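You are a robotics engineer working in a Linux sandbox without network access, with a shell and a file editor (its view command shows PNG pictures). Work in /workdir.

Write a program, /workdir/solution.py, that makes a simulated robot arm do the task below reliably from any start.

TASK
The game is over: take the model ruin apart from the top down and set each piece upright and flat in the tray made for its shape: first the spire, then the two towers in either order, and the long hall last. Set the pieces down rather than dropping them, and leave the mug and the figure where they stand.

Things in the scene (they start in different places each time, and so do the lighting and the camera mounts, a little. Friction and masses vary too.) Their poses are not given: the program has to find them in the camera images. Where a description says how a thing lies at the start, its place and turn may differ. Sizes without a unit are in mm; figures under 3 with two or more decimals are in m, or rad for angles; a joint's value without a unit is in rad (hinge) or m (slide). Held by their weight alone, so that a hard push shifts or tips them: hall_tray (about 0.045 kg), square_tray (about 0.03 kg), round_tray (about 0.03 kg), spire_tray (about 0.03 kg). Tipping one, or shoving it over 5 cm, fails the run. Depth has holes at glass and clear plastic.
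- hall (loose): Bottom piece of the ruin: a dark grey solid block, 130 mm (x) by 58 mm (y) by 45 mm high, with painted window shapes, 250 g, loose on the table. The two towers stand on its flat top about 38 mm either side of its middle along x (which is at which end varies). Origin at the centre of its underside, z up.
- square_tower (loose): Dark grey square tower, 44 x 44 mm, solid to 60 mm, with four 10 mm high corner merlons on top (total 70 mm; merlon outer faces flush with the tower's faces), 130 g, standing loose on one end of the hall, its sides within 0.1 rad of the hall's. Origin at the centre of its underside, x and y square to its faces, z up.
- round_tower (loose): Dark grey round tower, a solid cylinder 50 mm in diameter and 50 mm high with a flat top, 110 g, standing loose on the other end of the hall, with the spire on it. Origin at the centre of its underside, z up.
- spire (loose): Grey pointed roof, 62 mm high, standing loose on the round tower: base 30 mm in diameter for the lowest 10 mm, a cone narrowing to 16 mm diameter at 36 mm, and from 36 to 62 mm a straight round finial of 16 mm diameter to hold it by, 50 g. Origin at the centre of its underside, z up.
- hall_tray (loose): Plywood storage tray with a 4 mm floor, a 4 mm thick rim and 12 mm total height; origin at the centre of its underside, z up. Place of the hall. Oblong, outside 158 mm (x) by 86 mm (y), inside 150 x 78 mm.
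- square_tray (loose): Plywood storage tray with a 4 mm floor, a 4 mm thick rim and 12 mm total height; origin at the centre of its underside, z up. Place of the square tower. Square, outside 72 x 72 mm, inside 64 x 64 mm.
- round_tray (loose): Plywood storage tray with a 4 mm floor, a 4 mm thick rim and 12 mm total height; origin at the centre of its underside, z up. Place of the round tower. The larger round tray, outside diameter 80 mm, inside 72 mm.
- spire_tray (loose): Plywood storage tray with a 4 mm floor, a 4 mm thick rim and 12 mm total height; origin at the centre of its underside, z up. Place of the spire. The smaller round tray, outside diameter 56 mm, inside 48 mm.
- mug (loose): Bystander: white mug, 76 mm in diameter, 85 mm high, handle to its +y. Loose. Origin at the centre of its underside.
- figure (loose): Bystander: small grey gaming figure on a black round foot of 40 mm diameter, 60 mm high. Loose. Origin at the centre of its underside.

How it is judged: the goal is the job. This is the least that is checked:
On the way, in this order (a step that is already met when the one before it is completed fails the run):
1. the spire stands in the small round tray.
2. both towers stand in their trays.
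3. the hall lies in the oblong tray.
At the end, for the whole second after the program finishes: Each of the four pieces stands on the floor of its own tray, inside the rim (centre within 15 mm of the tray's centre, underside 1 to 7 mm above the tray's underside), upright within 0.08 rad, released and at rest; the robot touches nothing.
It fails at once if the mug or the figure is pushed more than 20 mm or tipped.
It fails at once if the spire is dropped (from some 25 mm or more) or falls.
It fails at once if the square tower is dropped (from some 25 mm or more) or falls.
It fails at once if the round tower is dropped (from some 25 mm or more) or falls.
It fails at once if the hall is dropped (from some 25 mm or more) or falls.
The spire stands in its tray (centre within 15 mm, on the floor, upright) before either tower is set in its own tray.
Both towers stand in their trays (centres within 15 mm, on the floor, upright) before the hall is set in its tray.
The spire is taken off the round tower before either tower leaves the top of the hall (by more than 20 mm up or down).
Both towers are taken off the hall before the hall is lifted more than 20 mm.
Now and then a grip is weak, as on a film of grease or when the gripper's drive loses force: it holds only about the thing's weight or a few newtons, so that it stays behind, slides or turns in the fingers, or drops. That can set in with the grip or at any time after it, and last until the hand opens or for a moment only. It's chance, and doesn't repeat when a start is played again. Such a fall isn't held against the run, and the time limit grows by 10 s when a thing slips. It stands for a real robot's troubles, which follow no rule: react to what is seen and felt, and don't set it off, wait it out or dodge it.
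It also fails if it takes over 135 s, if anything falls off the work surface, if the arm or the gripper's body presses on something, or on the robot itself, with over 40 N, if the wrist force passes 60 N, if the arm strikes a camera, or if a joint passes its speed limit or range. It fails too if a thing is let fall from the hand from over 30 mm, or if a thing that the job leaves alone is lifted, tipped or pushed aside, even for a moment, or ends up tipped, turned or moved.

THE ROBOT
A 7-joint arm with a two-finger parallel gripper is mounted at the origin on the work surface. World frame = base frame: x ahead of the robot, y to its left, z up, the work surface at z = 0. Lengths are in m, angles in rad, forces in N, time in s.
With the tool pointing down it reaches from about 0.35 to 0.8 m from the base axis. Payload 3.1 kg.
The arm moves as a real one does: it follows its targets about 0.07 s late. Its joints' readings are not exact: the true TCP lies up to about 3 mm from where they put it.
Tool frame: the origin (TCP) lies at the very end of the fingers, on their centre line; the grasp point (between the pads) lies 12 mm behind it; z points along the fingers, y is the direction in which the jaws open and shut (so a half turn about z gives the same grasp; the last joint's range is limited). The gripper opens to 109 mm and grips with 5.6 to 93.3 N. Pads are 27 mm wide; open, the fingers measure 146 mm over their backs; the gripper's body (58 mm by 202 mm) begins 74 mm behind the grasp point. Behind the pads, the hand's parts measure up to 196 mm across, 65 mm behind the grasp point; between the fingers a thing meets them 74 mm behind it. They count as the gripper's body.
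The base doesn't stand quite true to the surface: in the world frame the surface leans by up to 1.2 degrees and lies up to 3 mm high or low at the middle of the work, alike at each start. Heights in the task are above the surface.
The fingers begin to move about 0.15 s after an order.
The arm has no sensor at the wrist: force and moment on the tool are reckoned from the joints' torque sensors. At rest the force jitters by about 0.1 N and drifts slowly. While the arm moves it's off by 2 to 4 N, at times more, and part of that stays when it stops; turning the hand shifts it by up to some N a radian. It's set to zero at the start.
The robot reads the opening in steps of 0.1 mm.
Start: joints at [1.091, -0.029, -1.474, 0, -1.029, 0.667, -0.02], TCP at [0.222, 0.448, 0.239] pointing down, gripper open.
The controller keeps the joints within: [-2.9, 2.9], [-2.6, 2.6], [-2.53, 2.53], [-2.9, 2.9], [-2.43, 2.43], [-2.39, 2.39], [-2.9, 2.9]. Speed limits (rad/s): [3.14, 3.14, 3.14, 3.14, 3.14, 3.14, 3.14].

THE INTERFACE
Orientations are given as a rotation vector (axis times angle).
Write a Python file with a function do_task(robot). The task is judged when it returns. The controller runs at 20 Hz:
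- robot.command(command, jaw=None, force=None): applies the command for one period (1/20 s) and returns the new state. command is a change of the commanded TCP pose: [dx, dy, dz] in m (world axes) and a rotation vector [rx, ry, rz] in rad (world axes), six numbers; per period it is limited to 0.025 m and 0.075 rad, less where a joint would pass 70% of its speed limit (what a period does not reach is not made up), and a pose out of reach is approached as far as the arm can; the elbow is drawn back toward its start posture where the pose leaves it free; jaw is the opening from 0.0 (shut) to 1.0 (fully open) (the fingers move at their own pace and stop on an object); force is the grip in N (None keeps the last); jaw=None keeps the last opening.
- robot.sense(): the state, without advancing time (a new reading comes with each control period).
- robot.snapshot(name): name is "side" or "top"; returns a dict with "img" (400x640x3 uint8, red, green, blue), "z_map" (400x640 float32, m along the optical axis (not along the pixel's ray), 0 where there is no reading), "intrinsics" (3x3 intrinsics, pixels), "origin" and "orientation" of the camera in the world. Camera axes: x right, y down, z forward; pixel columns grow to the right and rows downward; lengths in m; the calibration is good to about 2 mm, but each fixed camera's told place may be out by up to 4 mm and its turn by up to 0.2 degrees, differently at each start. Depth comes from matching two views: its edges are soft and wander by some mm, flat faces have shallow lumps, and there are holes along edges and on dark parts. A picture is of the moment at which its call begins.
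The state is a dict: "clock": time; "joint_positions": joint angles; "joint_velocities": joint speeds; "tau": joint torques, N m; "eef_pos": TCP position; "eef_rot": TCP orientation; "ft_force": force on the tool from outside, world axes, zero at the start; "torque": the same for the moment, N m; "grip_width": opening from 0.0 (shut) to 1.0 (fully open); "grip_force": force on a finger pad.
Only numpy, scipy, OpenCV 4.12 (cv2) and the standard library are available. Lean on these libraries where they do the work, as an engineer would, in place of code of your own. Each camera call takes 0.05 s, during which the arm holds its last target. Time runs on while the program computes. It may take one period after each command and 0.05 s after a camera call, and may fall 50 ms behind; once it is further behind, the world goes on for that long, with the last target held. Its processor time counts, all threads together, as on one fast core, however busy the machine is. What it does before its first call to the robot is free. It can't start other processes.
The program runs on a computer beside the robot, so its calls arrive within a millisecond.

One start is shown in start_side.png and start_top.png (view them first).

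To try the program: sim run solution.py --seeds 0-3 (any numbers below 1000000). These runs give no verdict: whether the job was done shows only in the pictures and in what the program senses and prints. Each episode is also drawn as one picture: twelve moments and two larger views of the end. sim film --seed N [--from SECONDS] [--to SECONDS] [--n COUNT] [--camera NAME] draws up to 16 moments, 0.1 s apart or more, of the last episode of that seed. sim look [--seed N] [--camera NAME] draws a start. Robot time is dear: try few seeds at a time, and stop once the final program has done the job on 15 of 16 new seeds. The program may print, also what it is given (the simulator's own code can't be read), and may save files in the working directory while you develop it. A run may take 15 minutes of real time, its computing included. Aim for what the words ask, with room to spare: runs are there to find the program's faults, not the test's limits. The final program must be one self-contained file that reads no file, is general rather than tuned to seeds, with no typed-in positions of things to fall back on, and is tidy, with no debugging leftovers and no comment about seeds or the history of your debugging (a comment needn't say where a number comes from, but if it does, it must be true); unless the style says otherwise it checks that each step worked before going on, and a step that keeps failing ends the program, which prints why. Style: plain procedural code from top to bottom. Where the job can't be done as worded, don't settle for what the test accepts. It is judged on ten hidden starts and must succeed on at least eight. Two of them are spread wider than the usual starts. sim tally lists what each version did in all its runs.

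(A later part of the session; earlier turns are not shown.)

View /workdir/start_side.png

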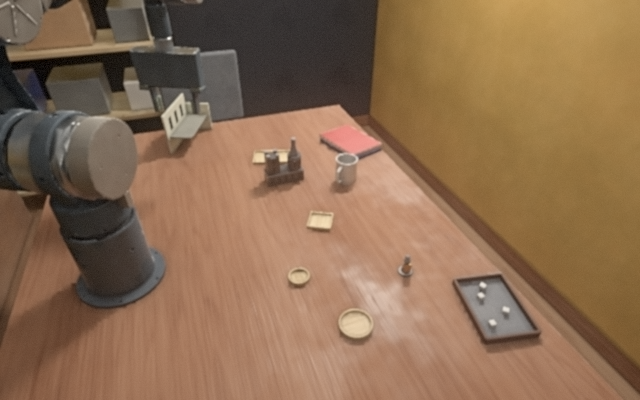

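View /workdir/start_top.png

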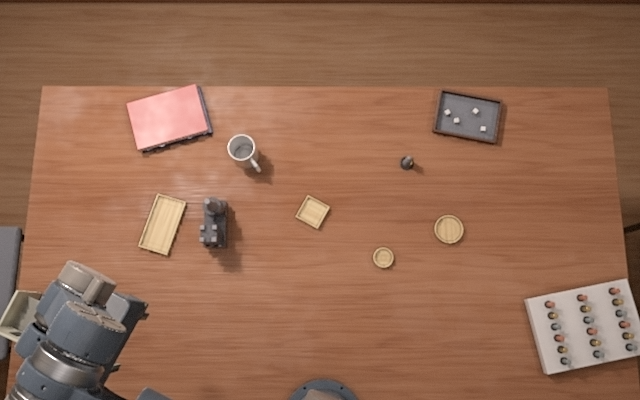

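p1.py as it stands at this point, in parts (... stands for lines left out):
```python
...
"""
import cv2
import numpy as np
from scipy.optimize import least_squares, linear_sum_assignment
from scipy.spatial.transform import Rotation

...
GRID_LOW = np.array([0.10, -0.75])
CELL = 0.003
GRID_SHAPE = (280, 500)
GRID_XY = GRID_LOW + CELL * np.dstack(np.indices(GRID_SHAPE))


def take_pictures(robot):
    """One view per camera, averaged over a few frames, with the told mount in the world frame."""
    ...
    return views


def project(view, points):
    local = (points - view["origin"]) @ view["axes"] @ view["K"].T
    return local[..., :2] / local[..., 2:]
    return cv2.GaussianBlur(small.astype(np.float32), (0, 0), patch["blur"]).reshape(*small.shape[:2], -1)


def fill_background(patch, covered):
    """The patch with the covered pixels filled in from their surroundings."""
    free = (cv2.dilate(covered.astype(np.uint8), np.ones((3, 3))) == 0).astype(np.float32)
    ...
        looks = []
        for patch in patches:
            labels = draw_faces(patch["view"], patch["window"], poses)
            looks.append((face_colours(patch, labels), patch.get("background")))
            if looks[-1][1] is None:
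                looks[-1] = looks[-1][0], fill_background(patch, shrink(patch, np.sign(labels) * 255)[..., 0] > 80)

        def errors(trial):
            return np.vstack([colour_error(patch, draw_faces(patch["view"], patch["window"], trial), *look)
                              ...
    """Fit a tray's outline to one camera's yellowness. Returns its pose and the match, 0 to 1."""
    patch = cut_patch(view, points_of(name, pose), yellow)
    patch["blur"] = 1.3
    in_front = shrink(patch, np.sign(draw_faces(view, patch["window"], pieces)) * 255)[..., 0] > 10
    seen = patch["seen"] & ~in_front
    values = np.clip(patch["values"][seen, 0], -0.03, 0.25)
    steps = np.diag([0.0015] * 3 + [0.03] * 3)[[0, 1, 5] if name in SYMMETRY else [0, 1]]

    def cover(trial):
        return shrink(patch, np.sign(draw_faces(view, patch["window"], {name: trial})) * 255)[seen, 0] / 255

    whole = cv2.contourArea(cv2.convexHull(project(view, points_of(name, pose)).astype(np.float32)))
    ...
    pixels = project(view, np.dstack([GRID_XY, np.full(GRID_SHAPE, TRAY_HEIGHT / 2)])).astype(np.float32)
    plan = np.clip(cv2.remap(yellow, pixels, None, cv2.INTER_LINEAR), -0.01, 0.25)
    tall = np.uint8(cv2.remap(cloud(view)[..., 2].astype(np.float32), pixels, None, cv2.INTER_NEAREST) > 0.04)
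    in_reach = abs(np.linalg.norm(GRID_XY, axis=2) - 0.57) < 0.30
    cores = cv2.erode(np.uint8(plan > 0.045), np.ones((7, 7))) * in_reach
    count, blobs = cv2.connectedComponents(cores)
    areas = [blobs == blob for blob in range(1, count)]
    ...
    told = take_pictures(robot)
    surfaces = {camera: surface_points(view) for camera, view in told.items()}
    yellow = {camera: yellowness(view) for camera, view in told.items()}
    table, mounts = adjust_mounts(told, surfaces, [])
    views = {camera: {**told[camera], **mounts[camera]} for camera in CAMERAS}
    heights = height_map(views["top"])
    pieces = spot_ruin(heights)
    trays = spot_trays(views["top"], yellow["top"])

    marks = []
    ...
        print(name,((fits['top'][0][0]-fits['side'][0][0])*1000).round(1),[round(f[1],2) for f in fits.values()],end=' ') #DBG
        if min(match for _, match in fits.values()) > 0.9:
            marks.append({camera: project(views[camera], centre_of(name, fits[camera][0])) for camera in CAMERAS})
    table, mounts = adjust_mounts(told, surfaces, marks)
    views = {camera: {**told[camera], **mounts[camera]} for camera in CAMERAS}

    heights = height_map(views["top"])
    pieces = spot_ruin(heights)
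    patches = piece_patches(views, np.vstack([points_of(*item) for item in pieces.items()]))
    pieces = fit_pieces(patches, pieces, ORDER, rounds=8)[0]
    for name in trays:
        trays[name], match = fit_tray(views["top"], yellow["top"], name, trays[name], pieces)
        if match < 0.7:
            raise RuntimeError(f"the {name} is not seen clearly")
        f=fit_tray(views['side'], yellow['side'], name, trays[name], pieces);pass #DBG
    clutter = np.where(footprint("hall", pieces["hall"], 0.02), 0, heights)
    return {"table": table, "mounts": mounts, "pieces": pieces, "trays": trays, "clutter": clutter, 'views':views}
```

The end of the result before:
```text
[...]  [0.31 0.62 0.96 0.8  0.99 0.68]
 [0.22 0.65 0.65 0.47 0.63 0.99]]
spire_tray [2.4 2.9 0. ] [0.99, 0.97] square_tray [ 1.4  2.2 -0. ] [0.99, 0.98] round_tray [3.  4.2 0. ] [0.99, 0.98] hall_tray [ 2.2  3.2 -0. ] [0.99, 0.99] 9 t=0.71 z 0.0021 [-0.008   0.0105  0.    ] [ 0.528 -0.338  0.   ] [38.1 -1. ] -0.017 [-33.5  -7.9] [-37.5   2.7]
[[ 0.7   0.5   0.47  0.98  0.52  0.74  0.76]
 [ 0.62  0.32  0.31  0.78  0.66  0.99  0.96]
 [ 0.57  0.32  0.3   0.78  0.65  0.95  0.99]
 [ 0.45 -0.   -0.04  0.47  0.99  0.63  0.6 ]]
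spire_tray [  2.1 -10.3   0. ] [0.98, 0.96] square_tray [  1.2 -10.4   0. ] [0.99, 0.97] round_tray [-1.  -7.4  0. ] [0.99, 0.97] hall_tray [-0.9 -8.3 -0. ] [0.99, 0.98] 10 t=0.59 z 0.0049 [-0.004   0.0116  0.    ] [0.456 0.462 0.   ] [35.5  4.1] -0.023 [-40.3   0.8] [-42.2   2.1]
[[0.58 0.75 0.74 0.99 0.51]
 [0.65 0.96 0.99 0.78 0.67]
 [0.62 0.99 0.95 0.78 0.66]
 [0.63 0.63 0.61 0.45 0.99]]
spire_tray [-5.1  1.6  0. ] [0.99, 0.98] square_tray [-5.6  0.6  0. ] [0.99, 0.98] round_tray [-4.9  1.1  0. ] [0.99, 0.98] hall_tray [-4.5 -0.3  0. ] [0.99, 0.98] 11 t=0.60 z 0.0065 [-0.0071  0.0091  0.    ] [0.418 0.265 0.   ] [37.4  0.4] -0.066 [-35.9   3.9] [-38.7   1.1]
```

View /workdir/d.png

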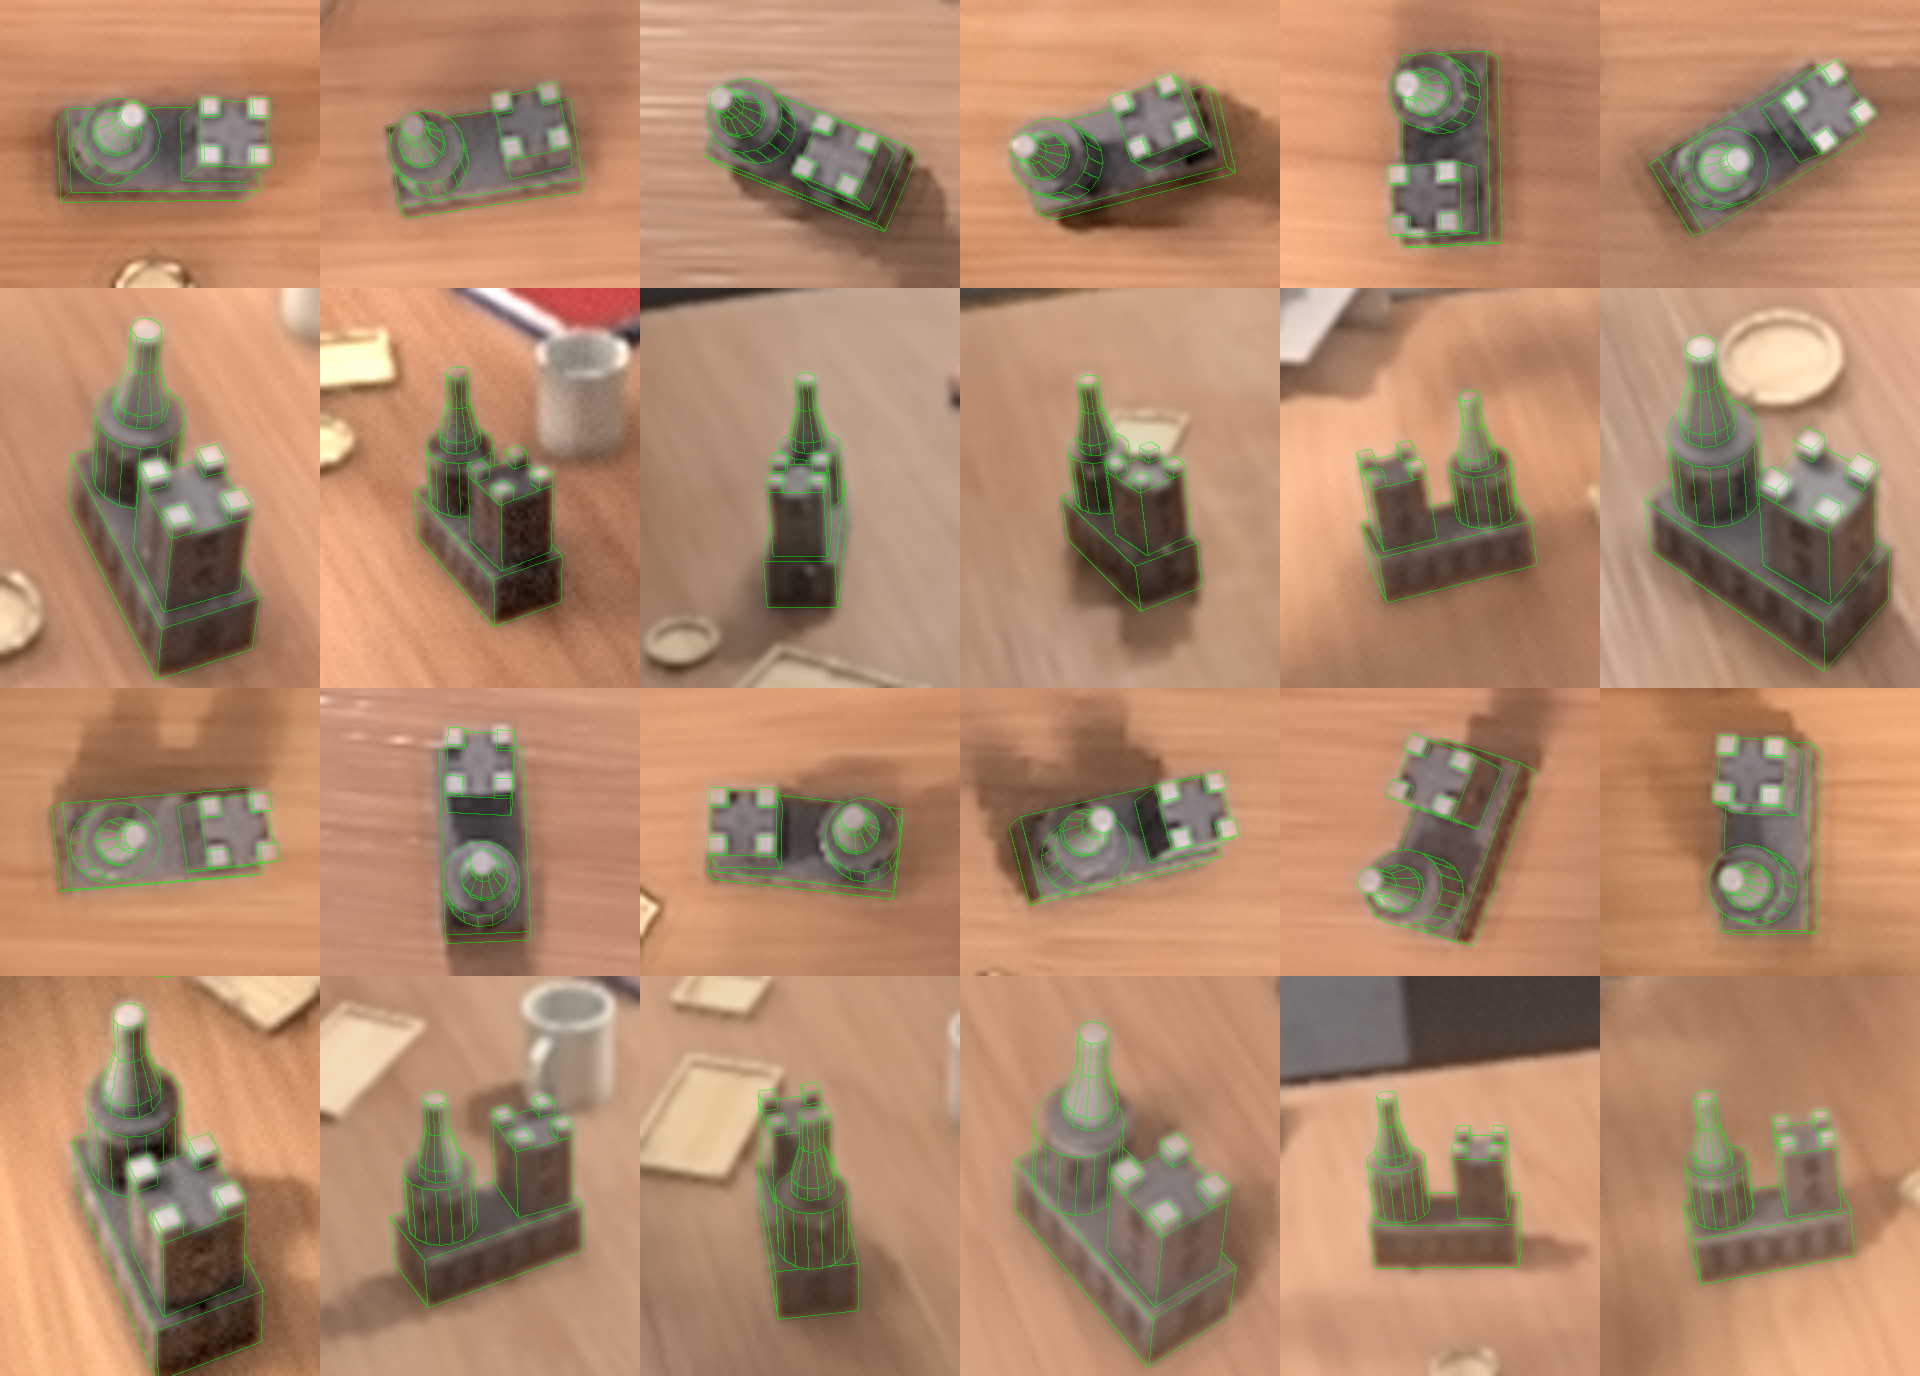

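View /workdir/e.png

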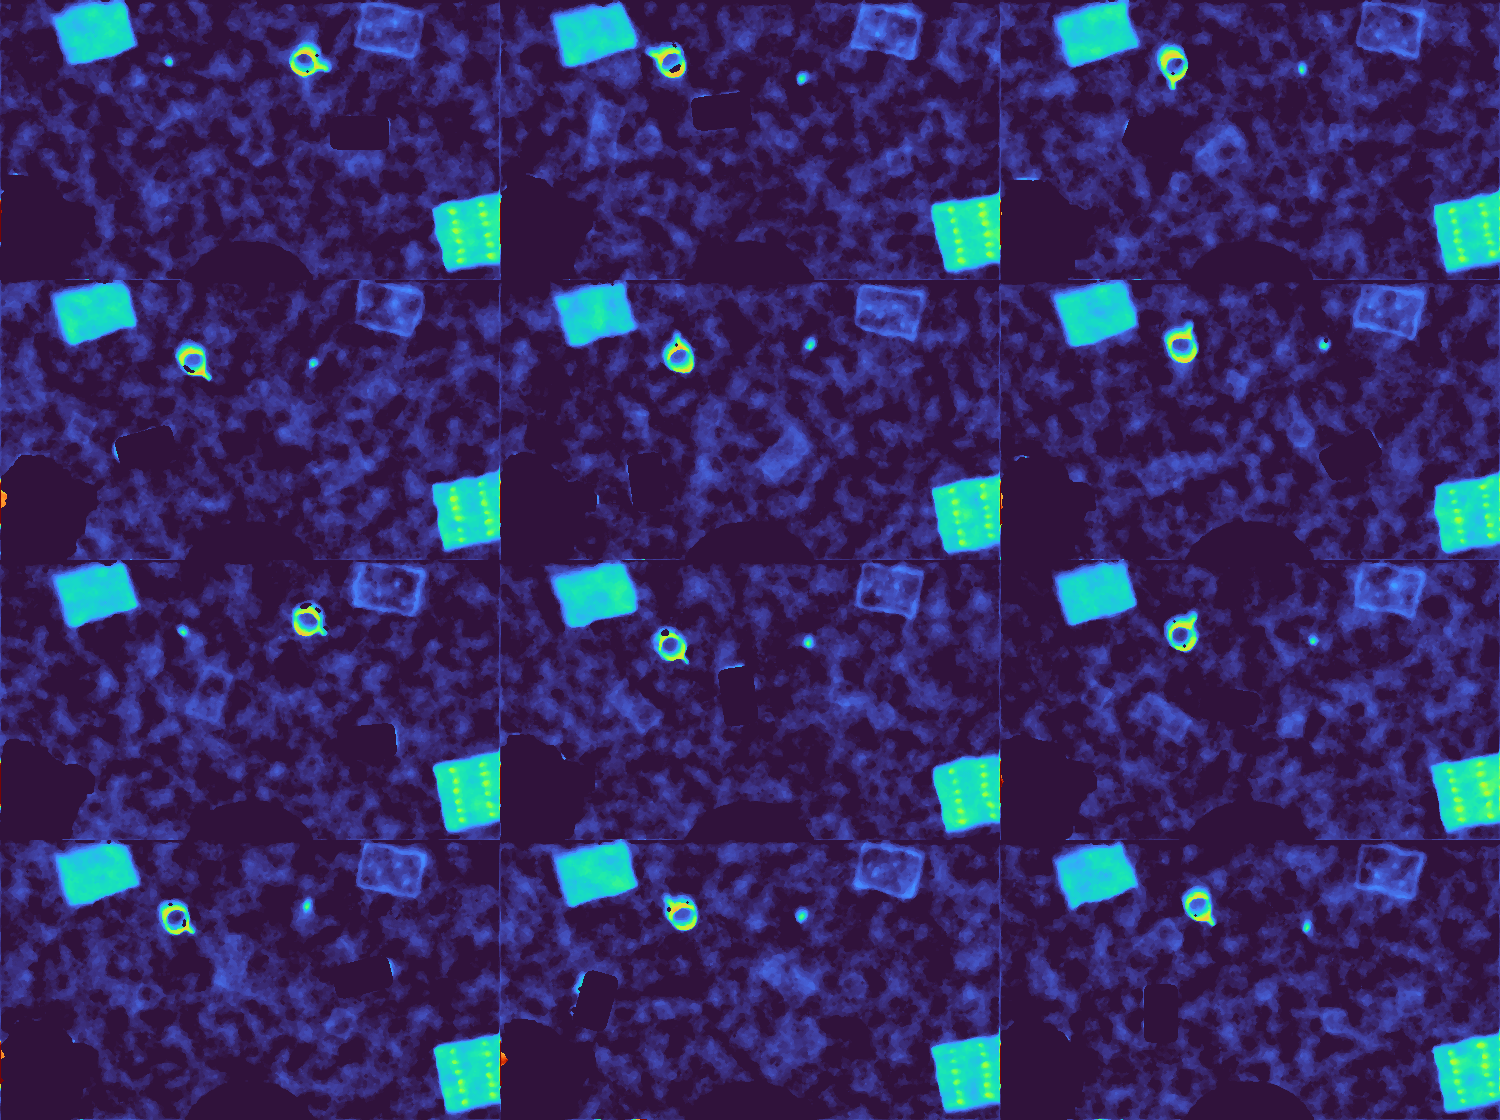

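```bash
cd /workdir; python3 - <<'E'
s=open('p1.py').read()
s='\n'.join(l for l in s.split('\n') if '#DBG' not in l)
s=s.replace('from scipy.optimize','from scipy.ndimage import uniform_filter1d\nfrom scipy.optimize')
s=s.replace('''    table, mounts = adjust_mounts(told, surfaces, [])
    views = {camera: {**told[camera], **mounts[camera]} for camera in CAMERAS}
    heights = height_map(views["top"])
    pieces = spot_ruin(heights)
''','''    views = remount(told, adjust_mounts(told, surfaces, [])[1])
    pieces = spot_ruin(height_map(views["top"]))
''')
s=s.replace('''def project(''','''def remount(views, mounts):
    return {camera: {**views[camera], **mounts[camera]} for camera in CAMERAS}


def project(''')
s=s.replace('''    in_reach = abs(np.linalg.norm(GRID_XY, axis=2) - 0.57) < 0.30
''','').replace('* in_reach','* IN_REACH').replace('''np.indices(GRID_SHAPE))
''','''np.indices(GRID_SHAPE))
IN_REACH = abs(np.linalg.norm(GRID_XY, axis=2) - 0.56) < 0.31
''')
s=s.replace('''            looks.append((face_colours(patch, labels), patch.get("background")))
            if looks[-1][1] is None:
                looks[-1] = looks[-1][0], fill_background(patch, shrink(patch, np.sign(labels) * 255)[..., 0] > 80)
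''','''            background = patch.get("background")
            if background is None:
                background = fill_background(patch, coverage(patch, poses) > 0.3)
            looks.append((face_colours(patch, labels), background))
''')
s=s.replace('''def fill_background''','''def coverage(patch, poses):
    """Share of each pixel of the patch that the things cover."""
    return shrink(patch, np.sign(draw_faces(patch["view"], patch["window"], poses)) * 255)[..., 0] / 255


def fill_background''')
s=s.replace('''    in_front = shrink(patch, np.sign(draw_faces(view, patch["window"], pieces)) * 255)[..., 0] > 10
    seen = patch["seen"] & ~in_front
''','''    seen = patch["seen"] & (coverage(patch, pieces) < 0.04)
''').replace('''return shrink(patch, np.sign(draw_faces(view, patch["window"], {name: trial})) * 255)[seen, 0] / 255''','''return coverage(patch, {name: trial})[seen]''')
s=s[:s.index('    table, mounts = adjust_mounts(told, surfaces, marks)')]
s+='''    table, mounts = adjust_mounts(told, surfaces, marks)
    views = remount(told, mounts)

    heights = height_map(views["top"])
    pieces = spot_ruin(heights)
    patches = piece_patches(views, np.vstack([points_of(*item) for item in pieces.items()]))
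    pieces = fit_pieces(patches, pieces, ORDER)[0]
    pieces["round_tower"] = upright(*pieces["spire"][0][:2], HEIGHT["hall"])
    pieces = fit_pieces(patches, pieces, ORDER)[0]
    for name in trays:
        trays[name], match = fit_tray(views["top"], yellow["top"], name, trays[name], pieces)
        if match < 0.7:
            raise RuntimeError(f"the {name} is not seen clearly")
    clutter = np.where(footprint("hall", pieces["hall"], 0.035), 0, heights)
    return {"table": table, "mounts": mounts, "pieces": pieces, "trays": trays, "clutter": clutter}


# ---------------------------------------------------------------- keeping track of the pieces

LYING = 0.7
# A fallen spire rests on the edges of its base and of its tip.
LYING_LEAN = {"spire": np.pi / 2 + np.arctan(7 / 52), "square_tower": np.pi / 2, "round_tower": np.pi / 2}
TRAY_INSIDE = {"spire": (0.048,), "round_tower": (0.072,), "square_tower": (0.064, 0.064), "hall": (0.150, 0.078)}


def others_than(name, poses):
    return {other: pose for other, pose in poses.items() if other != name}


def tops_map(poses, margin):
    """Grid of the things' highest points, each spread over its footprint."""
    tops = np.zeros(GRID_SHAPE, np.float32)
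    for name, pose in poses.items():
        tops = np.maximum(tops, footprint(name, pose, margin) * np.float32(points_of(name, pose)[:, 2].max()))
    return tops


def refit(views, pieces, name, free_lean=False):
    """The pose of one piece, fitted anew from where it is thought to be."""
    for _ in range(2):
        patches = piece_patches(views, points_of(name, pieces[name]))
        near = {other: pose for other, pose in pieces.items() if np.linalg.norm(pose[0] - pieces[name][0]) < 0.25}
        pieces = fit_pieces(patches, near, [name], free_lean, rounds=5)[0]
    return pieces[name]


def stands_at(heights, name, pose):
    """Whether depth shows the top of a standing piece where the pose puts it."""
    top = pose[0] + pose[1].apply([0, 0, HEIGHT[name]])
    seen = np.percentile(heights[np.linalg.norm(GRID_XY - top[:2], axis=2) < 0.012], 80)
    return -0.025 < seen - top[2] < 0.015


def resting_poses(name, xy, floor):
    """The ways a piece can stand or lie on a floor with its centre above xy."""
    turns = [(yaw, 0.0) for yaw in np.arange(0, SYMMETRY.get(name, 0.1), np.pi / 8)]
    if name in LYING_LEAN:
        turns += [(yaw, LYING_LEAN[name]) for yaw in np.arange(0, 2 * np.pi, np.pi / 6)]
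    poses = []
    for turn in turns:
        pose = np.zeros(3), Rotation.from_euler("ZY", turn)
        poses.append((np.r_[xy - centre_of(name, pose)[:2], floor - points_of(name, pose)[:, 2].min()], pose[1]))
    return poses


def search_piece(views, heights, scene, name):
    """Find a piece that got away: the heap that nothing else explains, and how the piece rests there."""
    others = others_than(name, scene["pieces"])
    known = np.maximum(tops_map(others, 0.009), grow(scene["clutter"], 0.006))
    surplus = cv2.GaussianBlur(np.maximum(heights - known, 0), (0, 0), 2.0) * IN_REACH
    if surplus.max() < 0.007:
        raise RuntimeError(f"the {name} is not to be seen")
    blobs = cv2.connectedComponents(np.uint8(surplus > 0.45 * surplus.max()))[1]
    xy = GRID_XY[blobs == blobs.flat[surplus.argmax()]].mean(0)
    floor = tops_map(others, 0)[cell_of(xy)]
    if tops_map(scene["trays"], 0)[cell_of(xy)] > 0:
        floor = max(floor, TRAY_FLOOR)
    others = {other: pose for other, pose in others.items() if np.linalg.norm(pose[0][:2] - xy) < 0.2}

    guesses = resting_poses(name, xy, floor)
    patches = piece_patches(views, np.vstack([points_of(name, pose) for pose in guesses]))
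    for patch in patches:
        covered = sum(coverage(patch, {**others, name: pose}) for pose in guesses) > 0.05
        patch["background"] = fill_background(patch, covered)
    fits = [fit_pieces(patches, {**others, name: pose}, [name], rounds=5) for pose in guesses]
    pieces = min(fits, key=lambda fit: fit[1])[0]
    print('search', name, xy, surplus.max(), floor, [round(f[1]) for f in fits]) #DBG
    return refit(views, pieces, name, free_lean=lean_of(pieces[name]) < LYING)


def in_tray(name, pose, tray):
    """Whether a piece stands flat on the tray's floor with all of its underside inside the rim."""
    model = MODEL[name]["points"]
    outline = tray[1].inv().apply(pose[1].apply(model[model[:, 2] == 0]) + pose[0] - tray[0])[:, :2]
    reach = abs(outline).max(0) if name in SYMMETRY else np.linalg.norm(outline, axis=1).max()
    inside = np.all(reach < np.array(TRAY_INSIDE[name]) / 2 + 0.002)
    return inside and lean_of(pose) < 0.11 and abs(pose[0][2] - TRAY_FLOOR) < 0.004


# ---------------------------------------------------------------- moving the arm
#
# A hand pose is six numbers: the TCP's position, then yaw, pitch and roll from pointing down.
# The jaws shut along the hand's y. Yaw is not wrapped: the last joint is near its middle when
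# yaw equals the hand's bearing from the base.

PERIOD = 0.05
POINT_DOWN = Rotation.from_euler("y", np.pi)
FULL_OPENING = 0.109
TRAVEL_HEIGHT = 0.21
MIN_RADIUS = 0.40
LOOKOUT = np.array([0.48 * np.cos(1.4), 0.48 * np.sin(1.4), 0.25, 1.4, 0, 0])
CONTACT_FORCE = 4.0


def hand_rotation(hand):
    return Rotation.from_euler("ZYX", hand[..., 3:])


def bearing(hand):
    return np.arctan2(hand[..., 1], hand[..., 0])


def read_hand(arm):
    """The hand pose that the joints report, as the cameras would place it."""
    state, (origin, tilt) = arm["robot"].sense(), arm["table"]
    position = tilt.inv().apply(state["eef_pos"] - origin) + np.r_[arm["bias"], 0]
    angles = (tilt.inv() * Rotation.from_rotvec(state["eef_rot"]) * POINT_DOWN.inv()).as_euler("ZYX")
    rough_yaw = state["joint_positions"][0] - state["joint_positions"][6]
    return np.r_[position, rough_yaw + wrap(angles[0] - rough_yaw), angles[1:]]


def opening(arm):
    return arm["robot"].sense()["grip_width"] * FULL_OPENING


def step(arm, hand=None, gap=None, force=None):
    """One control period toward a nearby hand pose (default: stay), with the jaws set to gap."""
    hand = arm["hand"] if hand is None else hand
    tilt = arm["table"][1]
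    turn = hand_rotation(hand) * hand_rotation(arm["hand"]).inv()
    command = np.r_[tilt.apply(hand[:3] - arm["hand"][:3]), tilt.apply(turn.as_rotvec())]
    arm["hand"] = np.array(hand)
    jaw = None if gap is None else float(np.clip(gap / FULL_OPENING, 0, 1))
    return arm["robot"].command(command, jaw=jaw, force=force)


def wait(arm, seconds):
    for _ in range(round(seconds / PERIOD)):
        step(arm)


def follow(arm, path, speed, gap=None, stop=None):
    """Run smoothly through hand poses at up to speed. Returns False if stop() cut the run short."""
    path = np.vstack([arm["hand"], path])
    change = np.diff(path, axis=0)
    times = np.max([np.linalg.norm(change[:, :3], axis=1) / speed,
                    np.linalg.norm(change[:, 3:], axis=1) / 1.3,
                    abs(change[:, 3] - np.diff(bearing(path))) / 1.8,
                    np.linalg.norm(change[:, 4:], axis=1) / 0.7], axis=0)
    knots = np.r_[0, np.cumsum(times + 1e-9)] / PERIOD
    ramp = np.hanning(13) / np.hanning(13).sum()
    count = int(np.ceil(knots[-1]))
    for progress in np.cumsum(np.convolve(np.full(count, knots[-1] / count), ramp[1:-1])):
        step(arm, np.array([np.interp(progress, knots, column) for column in path.T]), gap)
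        if stop is not None and stop():
            return False
    return True


def at_height(hand, z):
    return np.r_[hand[:2], z, hand[3:]]


def route(start, goal):
    """Closely spaced hand poses from start to goal, bent outward where they come near the base."""
    path = np.linspace(start, goal, 60)
    radius = np.linalg.norm(path[:, :2], axis=1)
    least = np.linspace(min(radius[0], MIN_RADIUS), min(radius[-1], MIN_RADIUS), len(path))
    path[:, :2] *= np.maximum(least / radius, 1)[:, None]
    return path


def settle(arm):
    """Let the arm come to rest and make up what it is short of its target."""
    goal = arm["hand"].copy()
    for _ in range(4):
        wait(arm, 0.25)
        arm["hand"] = read_hand(arm)
        error = abs(goal - arm["hand"])
        if error[:3].max() < 0.0008 and error[3:].max() < 0.006:
            arm["hand"] = goal
            return
        follow(arm, [goal], 0.1)
    if error[:3].max() > 0.004 or error[3:].max() > 0.04:
        raise RuntimeError("the arm does not reach its target")


def travel(arm, goal, gap=None):
    """Take the empty hand up, then over everything to above goal."""
    follow(arm, [at_height(arm["hand"], max(arm["hand"][2], TRAVEL_HEIGHT))], 0.25)
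    follow(arm, route(arm["hand"], at_height(goal, max(goal[2], TRAVEL_HEIGHT))), 0.45, gap)


def feel_down(arm, lowest):
    """Lower the hand slowly to a height, or until it meets something. Returns whether it did."""
    forces = [step(arm)["ft_force"][2] for _ in range(4)]
    while arm["hand"][2] > lowest:
        forces.append(step(arm, at_height(arm["hand"], arm["hand"][2] - 0.0008))["ft_force"][2])
        if forces[-1] - np.median(forces[-20:]) > CONTACT_FORCE:
            print('  contact', np.round(forces[-8:],1), read_hand(arm)[2].round(4), arm['hand'][2].round(4)) #DBG
            step(arm, at_height(arm["hand"], read_hand(arm)[2]))
            return True
    print('  no contact', np.round(forces,1)) #DBG
    return False


def look(arm, scene):
    """Move the arm out of the cameras' way and take pictures."""
    travel(arm, LOOKOUT)
    return remount(take_pictures(arm["robot"]), scene["mounts"])


# ---------------------------------------------------------------- planning a grip and a carry

GRIP_WIDTH = {"spire": 0.016, "square_tower": 0.044, "round_tower": 0.050, "hall": 0.058}
# Height of the fingertips above the piece's underside.
GRIP_HEIGHT = {"spire": 0.041, "square_tower": 0.030, "round_tower": 0.024, "hall": 0.020}
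GRIP_FORCE = {"spire": 25.0, "square_tower": 35.0, "round_tower": 35.0, "hall": 45.0}
JAW_ROOM = 0.016
FINGER_THICKNESS = 0.0185
HALF_PAD = 0.0135
CARRY_HEIGHT = 0.035
CLEARANCE = 0.015


def obstacle_map(scene, name):
    """Heights to stay above while handling a piece. Depth reads thin things low, so they are raised."""
    clutter = grow(np.where(scene["clutter"] > 0.02, scene["clutter"], 0), 0.021)
    clutter = np.where(clutter > 0, np.maximum(clutter, np.minimum(clutter + 0.03, 0.09)), 0)
    return np.maximum(clutter, tops_map(others_than(name, scene["pieces"]), 0.006))


def hand_points(gap):
    """Points on the leading faces of the fingers and the gripper's body, relative to the TCP."""
    fingers = [(x, side * y, z) for x in (-HALF_PAD, 0, HALF_PAD) for side in (-1, 1)
               for y in (gap / 2, gap / 2 + FINGER_THICKNESS) for z in (0, 0.025, 0.05)]
    body = [(x, y, z) for x in (-0.029, 0, 0.029) for y in np.linspace(-0.101, 0.101, 15) for z in (0.077, 0.12)]
    return np.array(fingers + body)


def room_under(hands, points, obstacles):
    """For each hand pose, the least height of the carried points above the obstacles."""
    hands = np.atleast_2d(hands)
    world = hands[:, None, :3] + points @ hand_rotation(hands).as_matrix().transpose(0, 2, 1)
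    return (world[..., 2] - obstacles[cell_of(world[..., :2])]).min(1)


def hand_on(pose, grip):
    """The hand pose that holds a piece at pose by grip (the hand's pose in the piece's frame)."""
    hand = np.r_[pose[0] + pose[1].apply(grip[0]), (pose[1] * grip[1]).as_euler("ZYX")]
    hand[3] = bearing(hand) + wrap(hand[3] - bearing(hand))
    return hand


def strain(hand, name, obstacles):
    """Cost of a hand pose: little room around it, the last joint near its end, or the wrist far out or in."""
    room = room_under(hand, hand_points(GRIP_WIDTH[name] + 2 * JAW_ROOM), np.where(obstacles > 0, obstacles, -1))[0]
    twist = abs(hand[3] - bearing(hand))
    wrist = hand[:3] + hand_rotation(hand).apply([0, 0, 0.25])
    stretch = abs(np.hypot(*wrist[:2]) - 0.5)
    return 400 * max(CLEARANCE - room, 0) + 0.2 * twist + 50 * max(twist - 2.1, 0) + 20 * max(stretch - 0.1, 0)


def plan_transfer(scene, name, obstacles):
    """The best pair of hand poses to pick a piece and to stand it in its tray, with the grip between."""
    pose, tray = scene["pieces"][name], scene["trays"][TRAY_OF[name]]
    yaws = np.arange(0, 2 * np.pi - 0.01, SYMMETRY.get(name, np.pi / 8))
    if lean_of(pose) < LYING:
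        turns = [(0.0, yaw) for yaw in yaws]
    else:
        # Tilt the hand toward the piece's top, so that it still points downward once the piece is upright.
        turns = [(tilt - lean_of(pose), yaw) for tilt in (0.45, 0.6) for yaw in (0, np.pi)]
    options = []
    for turn in turns:
        grip = np.array([0, 0, GRIP_HEIGHT[name]]), Rotation.from_euler("YZ", turn)
        pick = hand_on(pose, grip)
        pick_cost = strain(pick, name, obstacles)
        for yaw in yaws:
            place = hand_on(upright(*tray[0][:2], TRAY_FLOOR, yaw_of(tray) + yaw), grip)
            # The less the hand turns, the more of the cameras' error cancels between pick and place.
            cost = pick_cost + strain(place, name, obstacles) + abs(place[3] - pick[3])
            options.append((cost, pick, place, grip))
    return min(options, key=lambda option: option[0])[1:]


def carry_path(name, grip, start, goal, obstacles):
    """Hand poses from above start to above goal that keep the piece low but clear of everything."""
    piece = MODEL[name]["points"]
    piece = np.unique(np.vstack([piece * [share, share, 1] for share in (0, 0.35, 0.7, 1.0, 1.25)]), axis=0)
    points = np.vstack([grip[1].inv().apply(piece - grip[0]), hand_points(GRIP_WIDTH[name])])
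    path = route(start, goal)
    floor = np.maximum(grow(obstacles, 0.012) + CLEARANCE, CARRY_HEIGHT)
    needed = path[:, 2] - room_under(path, points, floor)
    needed[0] = max(needed[0], start[2] + CLEARANCE)
    along = np.r_[0, np.cumsum(np.linalg.norm(np.diff(path[:, :2], axis=0), axis=1))]
    apart = np.maximum(abs(along[:, None] - along) - along[-1] / 20, 0)
    path[:, 2] = uniform_filter1d((needed - 0.7 * apart).max(1), 7, mode="nearest")
    return path


# ---------------------------------------------------------------- handling one piece

ATTEMPTS = 4


def holding(arm, name):
    return abs(opening(arm) - GRIP_WIDTH[name]) < 0.006


def open_jaws(arm, name):
    gap = max(opening(arm), GRIP_WIDTH[name]) + 2 * JAW_ROOM
    step(arm, gap=gap)
    wait(arm, 0.45)


def close_jaws(arm, name):
    """Close gently on the piece. Returns whether it is between the pads and firmly squeezed."""
    for gap in np.arange(opening(arm), GRIP_WIDTH[name] - 0.004, -0.003):
        step(arm, gap=gap, force=GRIP_FORCE[name])
    step(arm, gap=0.0, force=GRIP_FORCE[name])
    wait(arm, 0.5)
    return holding(arm, name) and arm["robot"].sense()["grip_force"] > 0.5 * GRIP_FORCE[name]


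def pick_up(arm, name, pick):
    """Bring the fingers down around the piece and grip it. Returns whether that worked."""
    travel(arm, pick, gap=GRIP_WIDTH[name] + 2 * JAW_ROOM)
    follow(arm, [at_height(pick, pick[2] + 0.055)], 0.2)
    settle(arm)
    rest = arm["robot"].sense()["ft_force"][2]
    near_table = pick[2] < 0.016
    if not follow(arm, [at_height(pick, 0.025) if near_table else pick], 0.06,
                  stop=lambda: arm["robot"].sense()["ft_force"][2] - rest > 3 * CONTACT_FORCE):
        return False
    if near_table and feel_down(arm, -0.003):
        follow(arm, [at_height(pick, arm["hand"][2] + 0.002)], 0.05)
    settle(arm)
    for _ in range(2):
        if close_jaws(arm, name):
            return True
        print(f"the grip on the {name} is not firm")
        open_jaws(arm, name)
    return False


def transfer(arm, scene, name):
    """Carry a piece to its tray and set it down. Returns the hand's pick and place poses if it
    arrived in the fingers at the height of the tray's floor, otherwise None."""
    obstacles = obstacle_map(scene, name)
    pick, place, grip = plan_transfer(scene, name, obstacles)
    path = carry_path(name, grip, pick, place, obstacles)
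    print(round(arm['robot'].sense()['clock'],1), name, 'pick', pick.round(3), 'place', place.round(3), 'top', path[:,2].max().round(3)) #DBG
    if not pick_up(arm, name, pick):
        return None

    def lost():
        return not holding(arm, name)

    carried = follow(arm, path[:1], 0.10, stop=lost) and follow(arm, path, 0.25, stop=lost)
    if carried:
        follow(arm, [at_height(place, place[2] + CARRY_HEIGHT - TRAY_FLOOR)], 0.10)
        settle(arm)
    if lost():
        print(f"the {name} slipped out of the fingers")
        open_jaws(arm, name)
        return None
    touched = feel_down(arm, place[2] - 0.010)
    on_floor = touched and abs(arm["hand"][2] - place[2]) < 0.005
    print('  dz', round((arm['hand'][2]-place[2])*1000,1), 'w', round(opening(arm),4)) #DBG
    wait(arm, 0.15)
    open_jaws(arm, name)
    return (pick, place) if on_floor else None


def learn_bias(arm, pick, place, miss):
    """Update the offset between cameras and arm from where a piece landed (a Kalman step).

    The jaws centre the piece along their own direction; along the pads, the offset at the
    pick cancels that at the place.
    """
    pads = [np.array([np.cos(hand[3]), np.sin(hand[3])]) for hand in (pick, place)]
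    effect = np.eye(2) - np.outer(pads[1], pads[0])
    spread = arm["bias_spread"]
    gain = spread @ effect.T @ np.linalg.inv(effect @ spread @ effect.T + 0.0015 ** 2 * np.eye(2))
    arm["bias"] = arm["bias"] + gain @ miss
    arm["hand"][:2] += gain @ miss
    arm["bias_spread"] = spread - gain @ effect @ spread


def put_away(arm, scene, name):
    """Set one piece in its tray, check it with the cameras, and try again if it is not there.
    Returns the last pictures."""
    pieces, trays, tray_name = scene["pieces"], scene["trays"], TRAY_OF[name]
    for _ in range(ATTEMPTS):
        hands = transfer(arm, scene, name)
        views = look(arm, scene)
        heights = height_map(views["top"])
        if hands is not None:
            pieces[name] = upright(*trays[tray_name][0][:2], TRAY_FLOOR, hands[1][3])
            pieces[name] = refit(views, pieces, name)
            miss = (pieces[name][0] - trays[tray_name][0])[:2]
            print('  miss', (miss*1000).round(1), 'yaw', round(wrap(yaw_of(pieces[name])-yaw_of(trays[tray_name]),np.pi/2),3), 'bias', (arm['bias']*1000).round(1)) #DBG
            pieces[name] = refit(views, pieces, name, free_lean=True)
            print('  lean', round(lean_of(pieces[name]),3), 'z', round(pieces[name][0][2],4), stands_at(heights, name, pieces[name])) #DBG
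            if stands_at(heights, name, pieces[name]) and in_tray(name, pieces[name], trays[tray_name]):
                learn_bias(arm, *hands, miss)
                return views
        pieces[name] = search_piece(views, heights, scene, name)
        tray, match = fit_tray(views["top"], yellowness(views["top"]), tray_name, trays[tray_name], pieces)
        if match > 0.85:
            trays[tray_name] = tray
        print('  found', pieces[name][0].round(4), pieces[name][1].as_euler('ZYZ').round(2), match) #DBG
        if in_tray(name, pieces[name], trays[tray_name]):
            return views
        print(f"the {name} is not in its tray yet")
    raise RuntimeError(f"the {name} is not in its tray after {ATTEMPTS} attempts")


def do_task(robot):
    arm = {"robot": robot, "table": (np.zeros(3), Rotation.identity()),
           "bias": np.zeros(2), "bias_spread": 0.003 ** 2 * np.eye(2)}
    arm["hand"] = read_hand(arm)
    try:
        travel(arm, LOOKOUT)
        scene = survey(robot)
        arm["table"] = scene["table"]
        arm["hand"] = read_hand(arm)
        views = None
        for name in ORDER:
            if views is not None:
                scene["pieces"][name] = refit(views, scene["pieces"], name)
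            views = put_away(arm, scene, name)
            print(f"the {name} stands in its tray")
    except RuntimeError as reason:
        print(f"stopped: {reason}")
'''
open('dev.py','w').write(s)
E
cat > harness.txt <<'E'


import pickle, os, time, warnings
warnings.simplefilter('ignore')
_do=do_task
class Spy:
    def __init__(s,r): s.r=r;s.log=[];s.shots=[]
    def sense(s): return s.r.sense()
    def snapshot(s,c):
        x=s.r.snapshot(c);s.shots.append((c,x));return x
    def command(s,c,jaw=None,force=None):
        x=s.r.command(c,jaw=jaw,force=force);s.log.append((x,jaw));return x
def do_task(robot):
    sp=Spy(robot)
    try: _do(sp)
    finally:
        n=len(os.listdir('data'));f='data/r%03d_%d.pkl'%(n,os.getpid());print('end',round(robot.sense()['clock'],1),f)
        pickle.dump((sp.log,sp.shots),open(f,'wb'))
E
cat dev.py harness.txt > run.py; sim run run.py --seeds 0-1
```

```text
seed 0: stopped at 102.81 s: the program stopped with an error, or used up its computing time (102.81 s, 2.86 s of it while the program computed)
  peaks (forces smoothed over 0.04 s; joint_speed as a share of its limit): {'wrist_N': 11.3, 'joint_speed': 0.36}
  printed:
    Traceback (most recent call last):
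      File "/workdir/run.py", line 913, in do_task
        pickle.dump((sp.log,sp.shots),open(f,'wb'))
        ~~~~~~~~~~~^^^^^^^^^^^^^^^^^^^^^^^^^^^^^^^^
    OSError: [Errno 27] File too large
    2.5 spire pick [ 0.542 -0.288  0.136 -0.393  0.     0.   ] place [ 0.439 -0.327  0.045 -0.393  0.     0.   ] top 0.151
    the grip on the spire is not firm
      contact [-1.2 -1.1 -0.9 -1.  -0.8 -1.2 -0.6  7.2] 0.045 0.0432
      dz 0.0 w 0.0153
      miss [1.3 0.3] yaw -0.393 bias [0. 0.]
      lean 0.054 z 0.0 True
    the spire stands in its tray
    21.3 square_tower pick [ 0.539 -0.364  0.075 -1.585  0.     0.   ] place [ 0.486 -0.017  0.034 -0.692  0.     0.   ] top 0.14
      contact [ 1.1  0.9  0.5  1.   0.2  0.1 -0.5  9.9] 0.0333 0.0322
      dz -0.7 w 0.0437
      miss [3.4 0.7] yaw 0.035 bias [0.2 0.6]
      lean 0.018 z -0.0003 True
    search square_tower [ 0.49290977 -0.01118797] 0.057460506 0.004 [1569, 1353, 1210, 1213, 1794, 1907, 1637, 1783, 1766, 1809, 1945, 1765, 1637, 1812, 1870, 1824]
      found [ 0.4898 -0.0151  0.    ] [ 1.02  0.03 -0.12] 0.0
    the square_tower stands in its tray
    40.0 round_tower pick [ 0.54  -0.292  0.069  0.     0.     0.   ] place [0.359 0.279 0.028 0.    0.    0.   ] top 0.11
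      contact [-2.3 -1.6 -1.7 -1.1 -1.4 -1.5 -1.   9.4] 0.0263 0.0246
      dz -1.7 w 0.0493
      miss [0.4 1.8] yaw 0.0 bias [0.2 0.6]
      lean 0.056 z -0.0009 True
    search round_tower [0.35805581 0.28573953] 0.04791377 0.004 [619, 766, 804, 770, 706, 815, 783, 768, 805, 765, 706, 809, 784]
      found [ 0.3605  0.2816 -0.0008] [ 2.13  0.06 -2.13] 0.0
    the round_tower is not in its tray yet
    58.2 round_tower pick [ 0.36   0.283  0.023  0.785  0.012 -0.054] place [0.359 0.279 0.028 0.785 0.    0.   ] top 0.061
      contact [-1.3 -1.1 -1.4 -1.3 -1.5 -1.6 -1.9  5.3] 0.0243 0.023
      dz -3.7 w 0.0496
      miss [-2.   1.2] yaw -0.785 bias [0.2 0.6]
      lean 0.025 z -0.0013 True
    search round_tower [0.35593833 0.28363877] 0.04833096 0.004 [700, 829, 849, 803, 760, 876, 846, 826, 845, 798, 760, 877, 847]
      found [ 0.3576  0.2819 -0.0013] [ 2.69  0.02 -2.69] 0.0
    the round_tower is not in its tray yet
    73.2 round_tower pick [ 0.357  0.282  0.023  0.785 -0.008 -0.024] place [0.359 0.279 0.028 0.785 0.    0.   ] top 0.06
      contact [-1.2 -0.8 -0.8 -0.9 -1.3 -0.8 -0.7  5.9] 0.0231 0.0214
      dz -4.9 w 0.0493
      miss [-2.1  1. ] yaw -0.785 bias [0.2 0.6]
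      lean 0.025 z -0.0017 True
    search round_tower [0.35420379 0.28147393] 0.046979766 0.004 [749, 859, 870, 833, 794, 873, 881, 856, 870, 832, 792, 875, 889]
      found [ 0.3573  0.2815 -0.0016] [ 2.29  0.02 -2.29] 0.0
    the round_tower is not in its tray yet
    88.0 round_tower pick [ 0.357  0.282  0.022  0.785  0.002 -0.023] place [0.359 0.279 0.028 0.785 0.    0.   ] top 0.06
      contact [-1.2 -1.5 -1.4 -1.5 -1.5 -1.8 -1.9  4.2] 0.0228 0.0214
      dz -5.2 w 0.0493
    search round_tower [0.35434211 0.28277632] 0.04719007 0.004 [708, 835, 846, 802, 764, 854, 860, 834, 847, 801, 762, 853, 861]
      found [ 0.3575  0.2813 -0.0015] [ 2.45  0.03 -2.45] 0.0
    the round_tower is not in its tray yet
    stopped: the round_tower is not in its tray after 4 attempts
    end 102.8 data/r013_5537.pkl
seed 1: ran (91.32 s, 2.22 s of it while the program computed)
  peaks (forces smoothed over 0.04 s; joint_speed as a share of its limit): {'wrist_N': 12.62, 'joint_speed': 0.38}
  printed:
    2.4 spire pick [0.599 0.125 0.136 0.    0.    0.   ] place [ 0.521 -0.111  0.045  0.     0.     0.   ] top 0.171
      contact [-0.9 -0.2 -0.3  0.1  0.2  0.3  2.4 11.4] 0.0454 0.0432
      dz 0.4 w 0.0153
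      miss [1.9 1.8] yaw 0.0 bias [0. 0.]
      lean 0.054 z -0.0008 True
    search spire [ 0.5215 -0.105 ] 0.030029034 0.004 [837, 1007, 985, 881, 885, 1024, 1006, 1023, 973, 918, 906, 986, 1037]
      found [ 0.5217 -0.1055 -0.0008] [ 0.95  0.06 -0.95] 0.0
    the spire is not in its tray yet
    19.2 spire pick [ 0.523 -0.103  0.04  -0.393  0.014 -0.06 ] place [ 0.521 -0.111  0.045 -0.393  0.     0.   ] top 0.077
      contact [-0.3 -0.7  0.2  0.3 -0.3  0.1 -0.1  6.3] 0.0396 0.0384
      dz -5.4 w 0.0153
    search spire [ 0.52414706 -0.10623529] 0.030503917 0.004 [819, 982, 964, 879, 899, 1008, 995, 1054, 984, 906, 909, 958, 1008]
      found [ 0.5243 -0.1047  0.0015] [-2.95  0.01  2.95] 0.0
    the spire stands in its tray
    35.9 square_tower pick [ 0.609  0.049  0.075 -1.398  0.     0.   ] place [ 0.457 -0.452  0.034 -1.526  0.     0.   ] top 0.109
    the grip on the square_tower is not firm
      contact [ 2.   2.2  2.3  2.2  1.4  1.4  5.4 12.8] 0.0352 0.0322
      dz 1.2 w 0.0437
      miss [ 1.3 -3. ] yaw -0.002 bias [0. 0.]
      lean 0.037 z 0.0007 True
    the square_tower stands in its tray
    56.6 round_tower pick [0.597 0.121 0.069 0.393 0.    0.   ] place [0.52  0.3   0.028 0.393 0.    0.   ] top 0.084
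      contact [-0.7 -0.7 -1.1 -0.4 -0.6 -0.8 -0.5 11.8] 0.0274 0.0262
      dz -0.6 w 0.0493
      miss [-0.4  5. ] yaw 0.393 bias [ 0.6 -0.1]
      lean 0.036 z 0.002 True
    the round_tower stands in its tray
    72.3 hall pick [ 0.603  0.084  0.02  -1.453  0.     0.   ] place [ 0.556  0.43   0.024 -0.223  0.     0.   ] top 0.088
      contact [-1.4 -1.4 -1.4 -2.1 -2.  -2.5 -2.2  3.1] 0.0232 0.0214
      dz -0.8 w 0.0577
      miss [-0.9  2.1] yaw 0.001 bias [0.1 3.8]
      lean 0.024 z 0.0008 True
    the hall stands in its tray
    end 89.9 data/r012_5538.pkl
seed 0 drawn, picture: /workdir/pics/film_15_0.png
seed 1 drawn, picture: /workdir/pics/film_15_1.png
2 run
```

View /workdir/pics/film_15_1.png

```bash
cd /workdir; ls -la data | tail -3; cat > t2.py <<'E'
import pickle,sys,numpy as np
log,shots=pickle.load(open(sys.argv[1],'rb'))
last=None;n=0
for x,j in log:
    if j==0.0: n=22;print()
    if n>0: print('%.2f w%.1f f%.1f'%(x['clock'],x['grip_width']*109,x['grip_force']),end=' | ');n-=1
E
python3 t2.py data/r012_5538.pkl; wc -l dev.py
```

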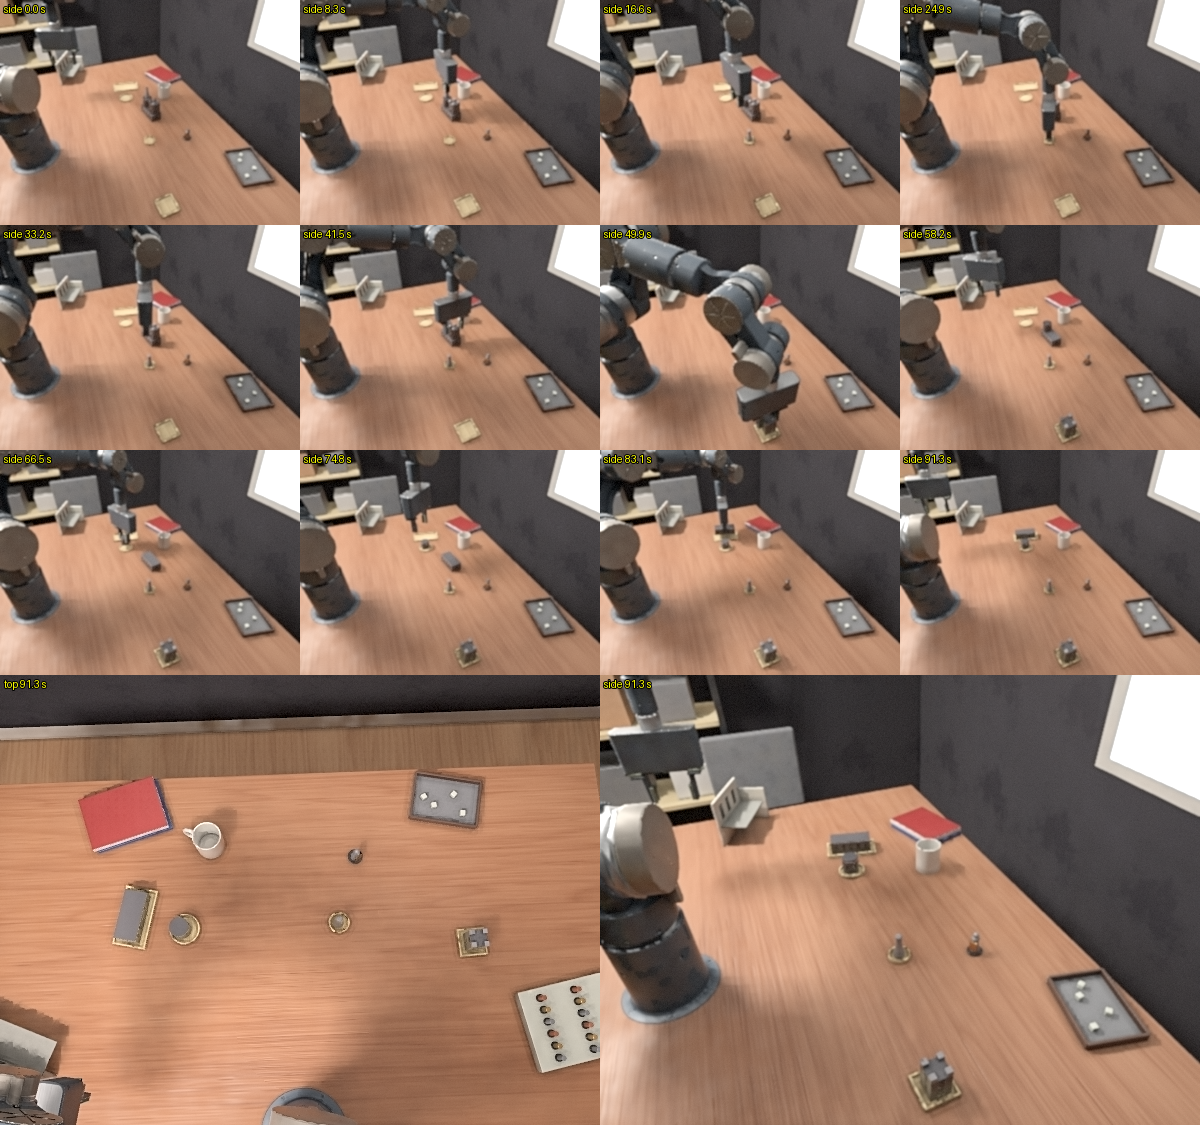

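```text
-rw-r--r-- 1 agent agent 14339439 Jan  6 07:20 g11.pkl
-rw-r--r-- 1 agent agent 65435644 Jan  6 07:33 r012_5538.pkl
-rw-r--r-- 1 agent agent 67108864 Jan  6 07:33 r013_5537.pkl

8.12 w19.7 f0.0 | 8.18 w16.7 f0.0 | 8.22 w15.3 f25.0 | 8.28 w15.3 f25.0 | 8.32 w15.3 f25.0 | 8.38 w15.3 f25.0 | 8.43 w15.3 f25.0 | 8.47 w15.3 f25.0 | 8.53 w15.3 f25.0 | 8.57 w15.3 f25.0 | 8.62 w15.3 f25.0 | 8.68 w15.3 f25.0 | 8.72 w15.3 f25.0 | 8.78 w15.3 f25.0 | 8.82 w15.3 f25.0 | 8.88 w15.3 f25.0 | 8.93 w15.3 f25.0 | 8.97 w15.3 f25.0 | 9.03 w15.3 f25.0 | 9.07 w15.3 f25.0 | 9.12 w15.3 f25.0 | 9.18 w15.3 f25.0 | 
25.71 w19.7 f0.1 | 25.76 w16.7 f0.1 | 25.81 w15.3 f25.0 | 25.86 w15.3 f25.0 | 25.91 w15.3 f25.0 | 25.96 w15.3 f25.0 | 26.01 w15.3 f25.0 | 26.06 w15.3 f25.0 | 26.11 w15.3 f25.0 | 26.16 w15.3 f25.0 | 26.21 w15.3 f25.0 | 26.26 w15.3 f25.0 | 26.31 w15.3 f25.0 | 26.36 w15.3 f25.0 | 26.41 w15.3 f25.0 | 26.46 w15.3 f25.0 | 26.51 w15.3 f25.0 | 26.56 w15.3 f25.0 | 26.61 w15.3 f25.0 | 26.66 w15.3 f25.0 | 26.71 w15.3 f25.0 | 26.76 w15.3 f25.0 | 
42.71 w50.7 f0.0 | 42.76 w47.7 f0.0 | 42.81 w44.7 f0.0 | 42.86 w43.7 f35.0 | 42.91 w43.7 f35.0 | 42.96 w43.7 f35.0 | 43.01 w43.8 f14.8 | 43.06 w43.8 f6.9 | 43.11 w43.8 f6.3 | 43.16 w43.8 f6.2 | 43.21 w43.8 f6.2 | 43.26 w43.8 f6.2 | 43.31 w43.8 f6.2 | 43.36 w43.8 f6.2 | 43.41 w48.2 f0.0 | 43.46 w56.3 f0.0 | 43.51 w65.6 f0.0 | 43.56 w72.4 f0.0 | 43.61 w74.7 f0.0 | 43.66 w75.6 f0.0 | 43.71 w75.9 f0.0 | 43.76 w76.0 f0.0 | 
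44.36 w50.6 f0.0 | 44.41 w47.6 f0.0 | 44.46 w44.6 f0.0 | 44.51 w43.7 f35.0 | 44.56 w43.7 f35.0 | 44.61 w43.7 f35.0 | 44.66 w43.7 f35.0 | 44.71 w43.7 f35.0 | 44.76 w43.7 f35.0 | 44.81 w43.7 f35.0 | 44.86 w43.7 f35.0 | 44.91 w43.7 f35.0 | 44.96 w43.7 f35.0 | 45.01 w43.7 f35.0 | 45.06 w43.7 f35.0 | 45.11 w43.7 f35.0 | 45.16 w43.7 f35.0 | 45.21 w43.7 f35.0 | 45.26 w43.7 f35.0 | 45.31 w43.7 f35.0 | 45.36 w43.7 f35.0 | 45.41 w43.7 f35.0 | 
62.69 w53.7 f0.1 | 62.74 w50.7 f0.1 | 62.79 w49.3 f35.0 | 62.84 w49.3 f35.0 | 62.89 w49.3 f35.0 | 62.94 w49.3 f35.0 | 62.99 w49.3 f35.0 | 63.04 w49.3 f35.0 | 63.09 w49.3 f35.0 | 63.14 w49.3 f35.0 | 63.19 w49.3 f35.0 | 63.24 w49.3 f35.0 | 63.29 w49.3 f35.0 | 63.34 w49.3 f35.0 | 63.39 w49.3 f35.0 | 63.44 w49.3 f35.0 | 63.49 w49.3 f35.0 | 63.54 w49.3 f35.0 | 63.59 w49.3 f35.0 | 63.64 w49.3 f35.0 | 63.69 w49.3 f35.0 | 63.74 w49.3 f35.0 | 
79.33 w64.7 f0.0 | 79.38 w61.7 f0.1 | 79.43 w58.8 f0.2 | 79.48 w57.7 f45.0 | 79.53 w57.7 f45.0 | 79.58 w57.7 f45.0 | 79.63 w57.7 f45.0 | 79.68 w57.7 f45.0 | 79.73 w57.7 f45.0 | 79.78 w57.7 f45.0 | 79.83 w57.7 f45.0 | 79.88 w57.7 f45.0 | 79.93 w57.7 f45.0 | 79.98 w57.7 f45.0 | 80.03 w57.7 f45.0 | 80.08 w57.7 f45.0 | 80.13 w57.7 f45.0 | 80.18 w57.7 f45.0 | 80.23 w57.7 f45.0 | 80.28 w57.7 f45.0 | 80.33 w57.7 f45.0 | 80.38 w57.7 f45.0 | 895 dev.py
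```

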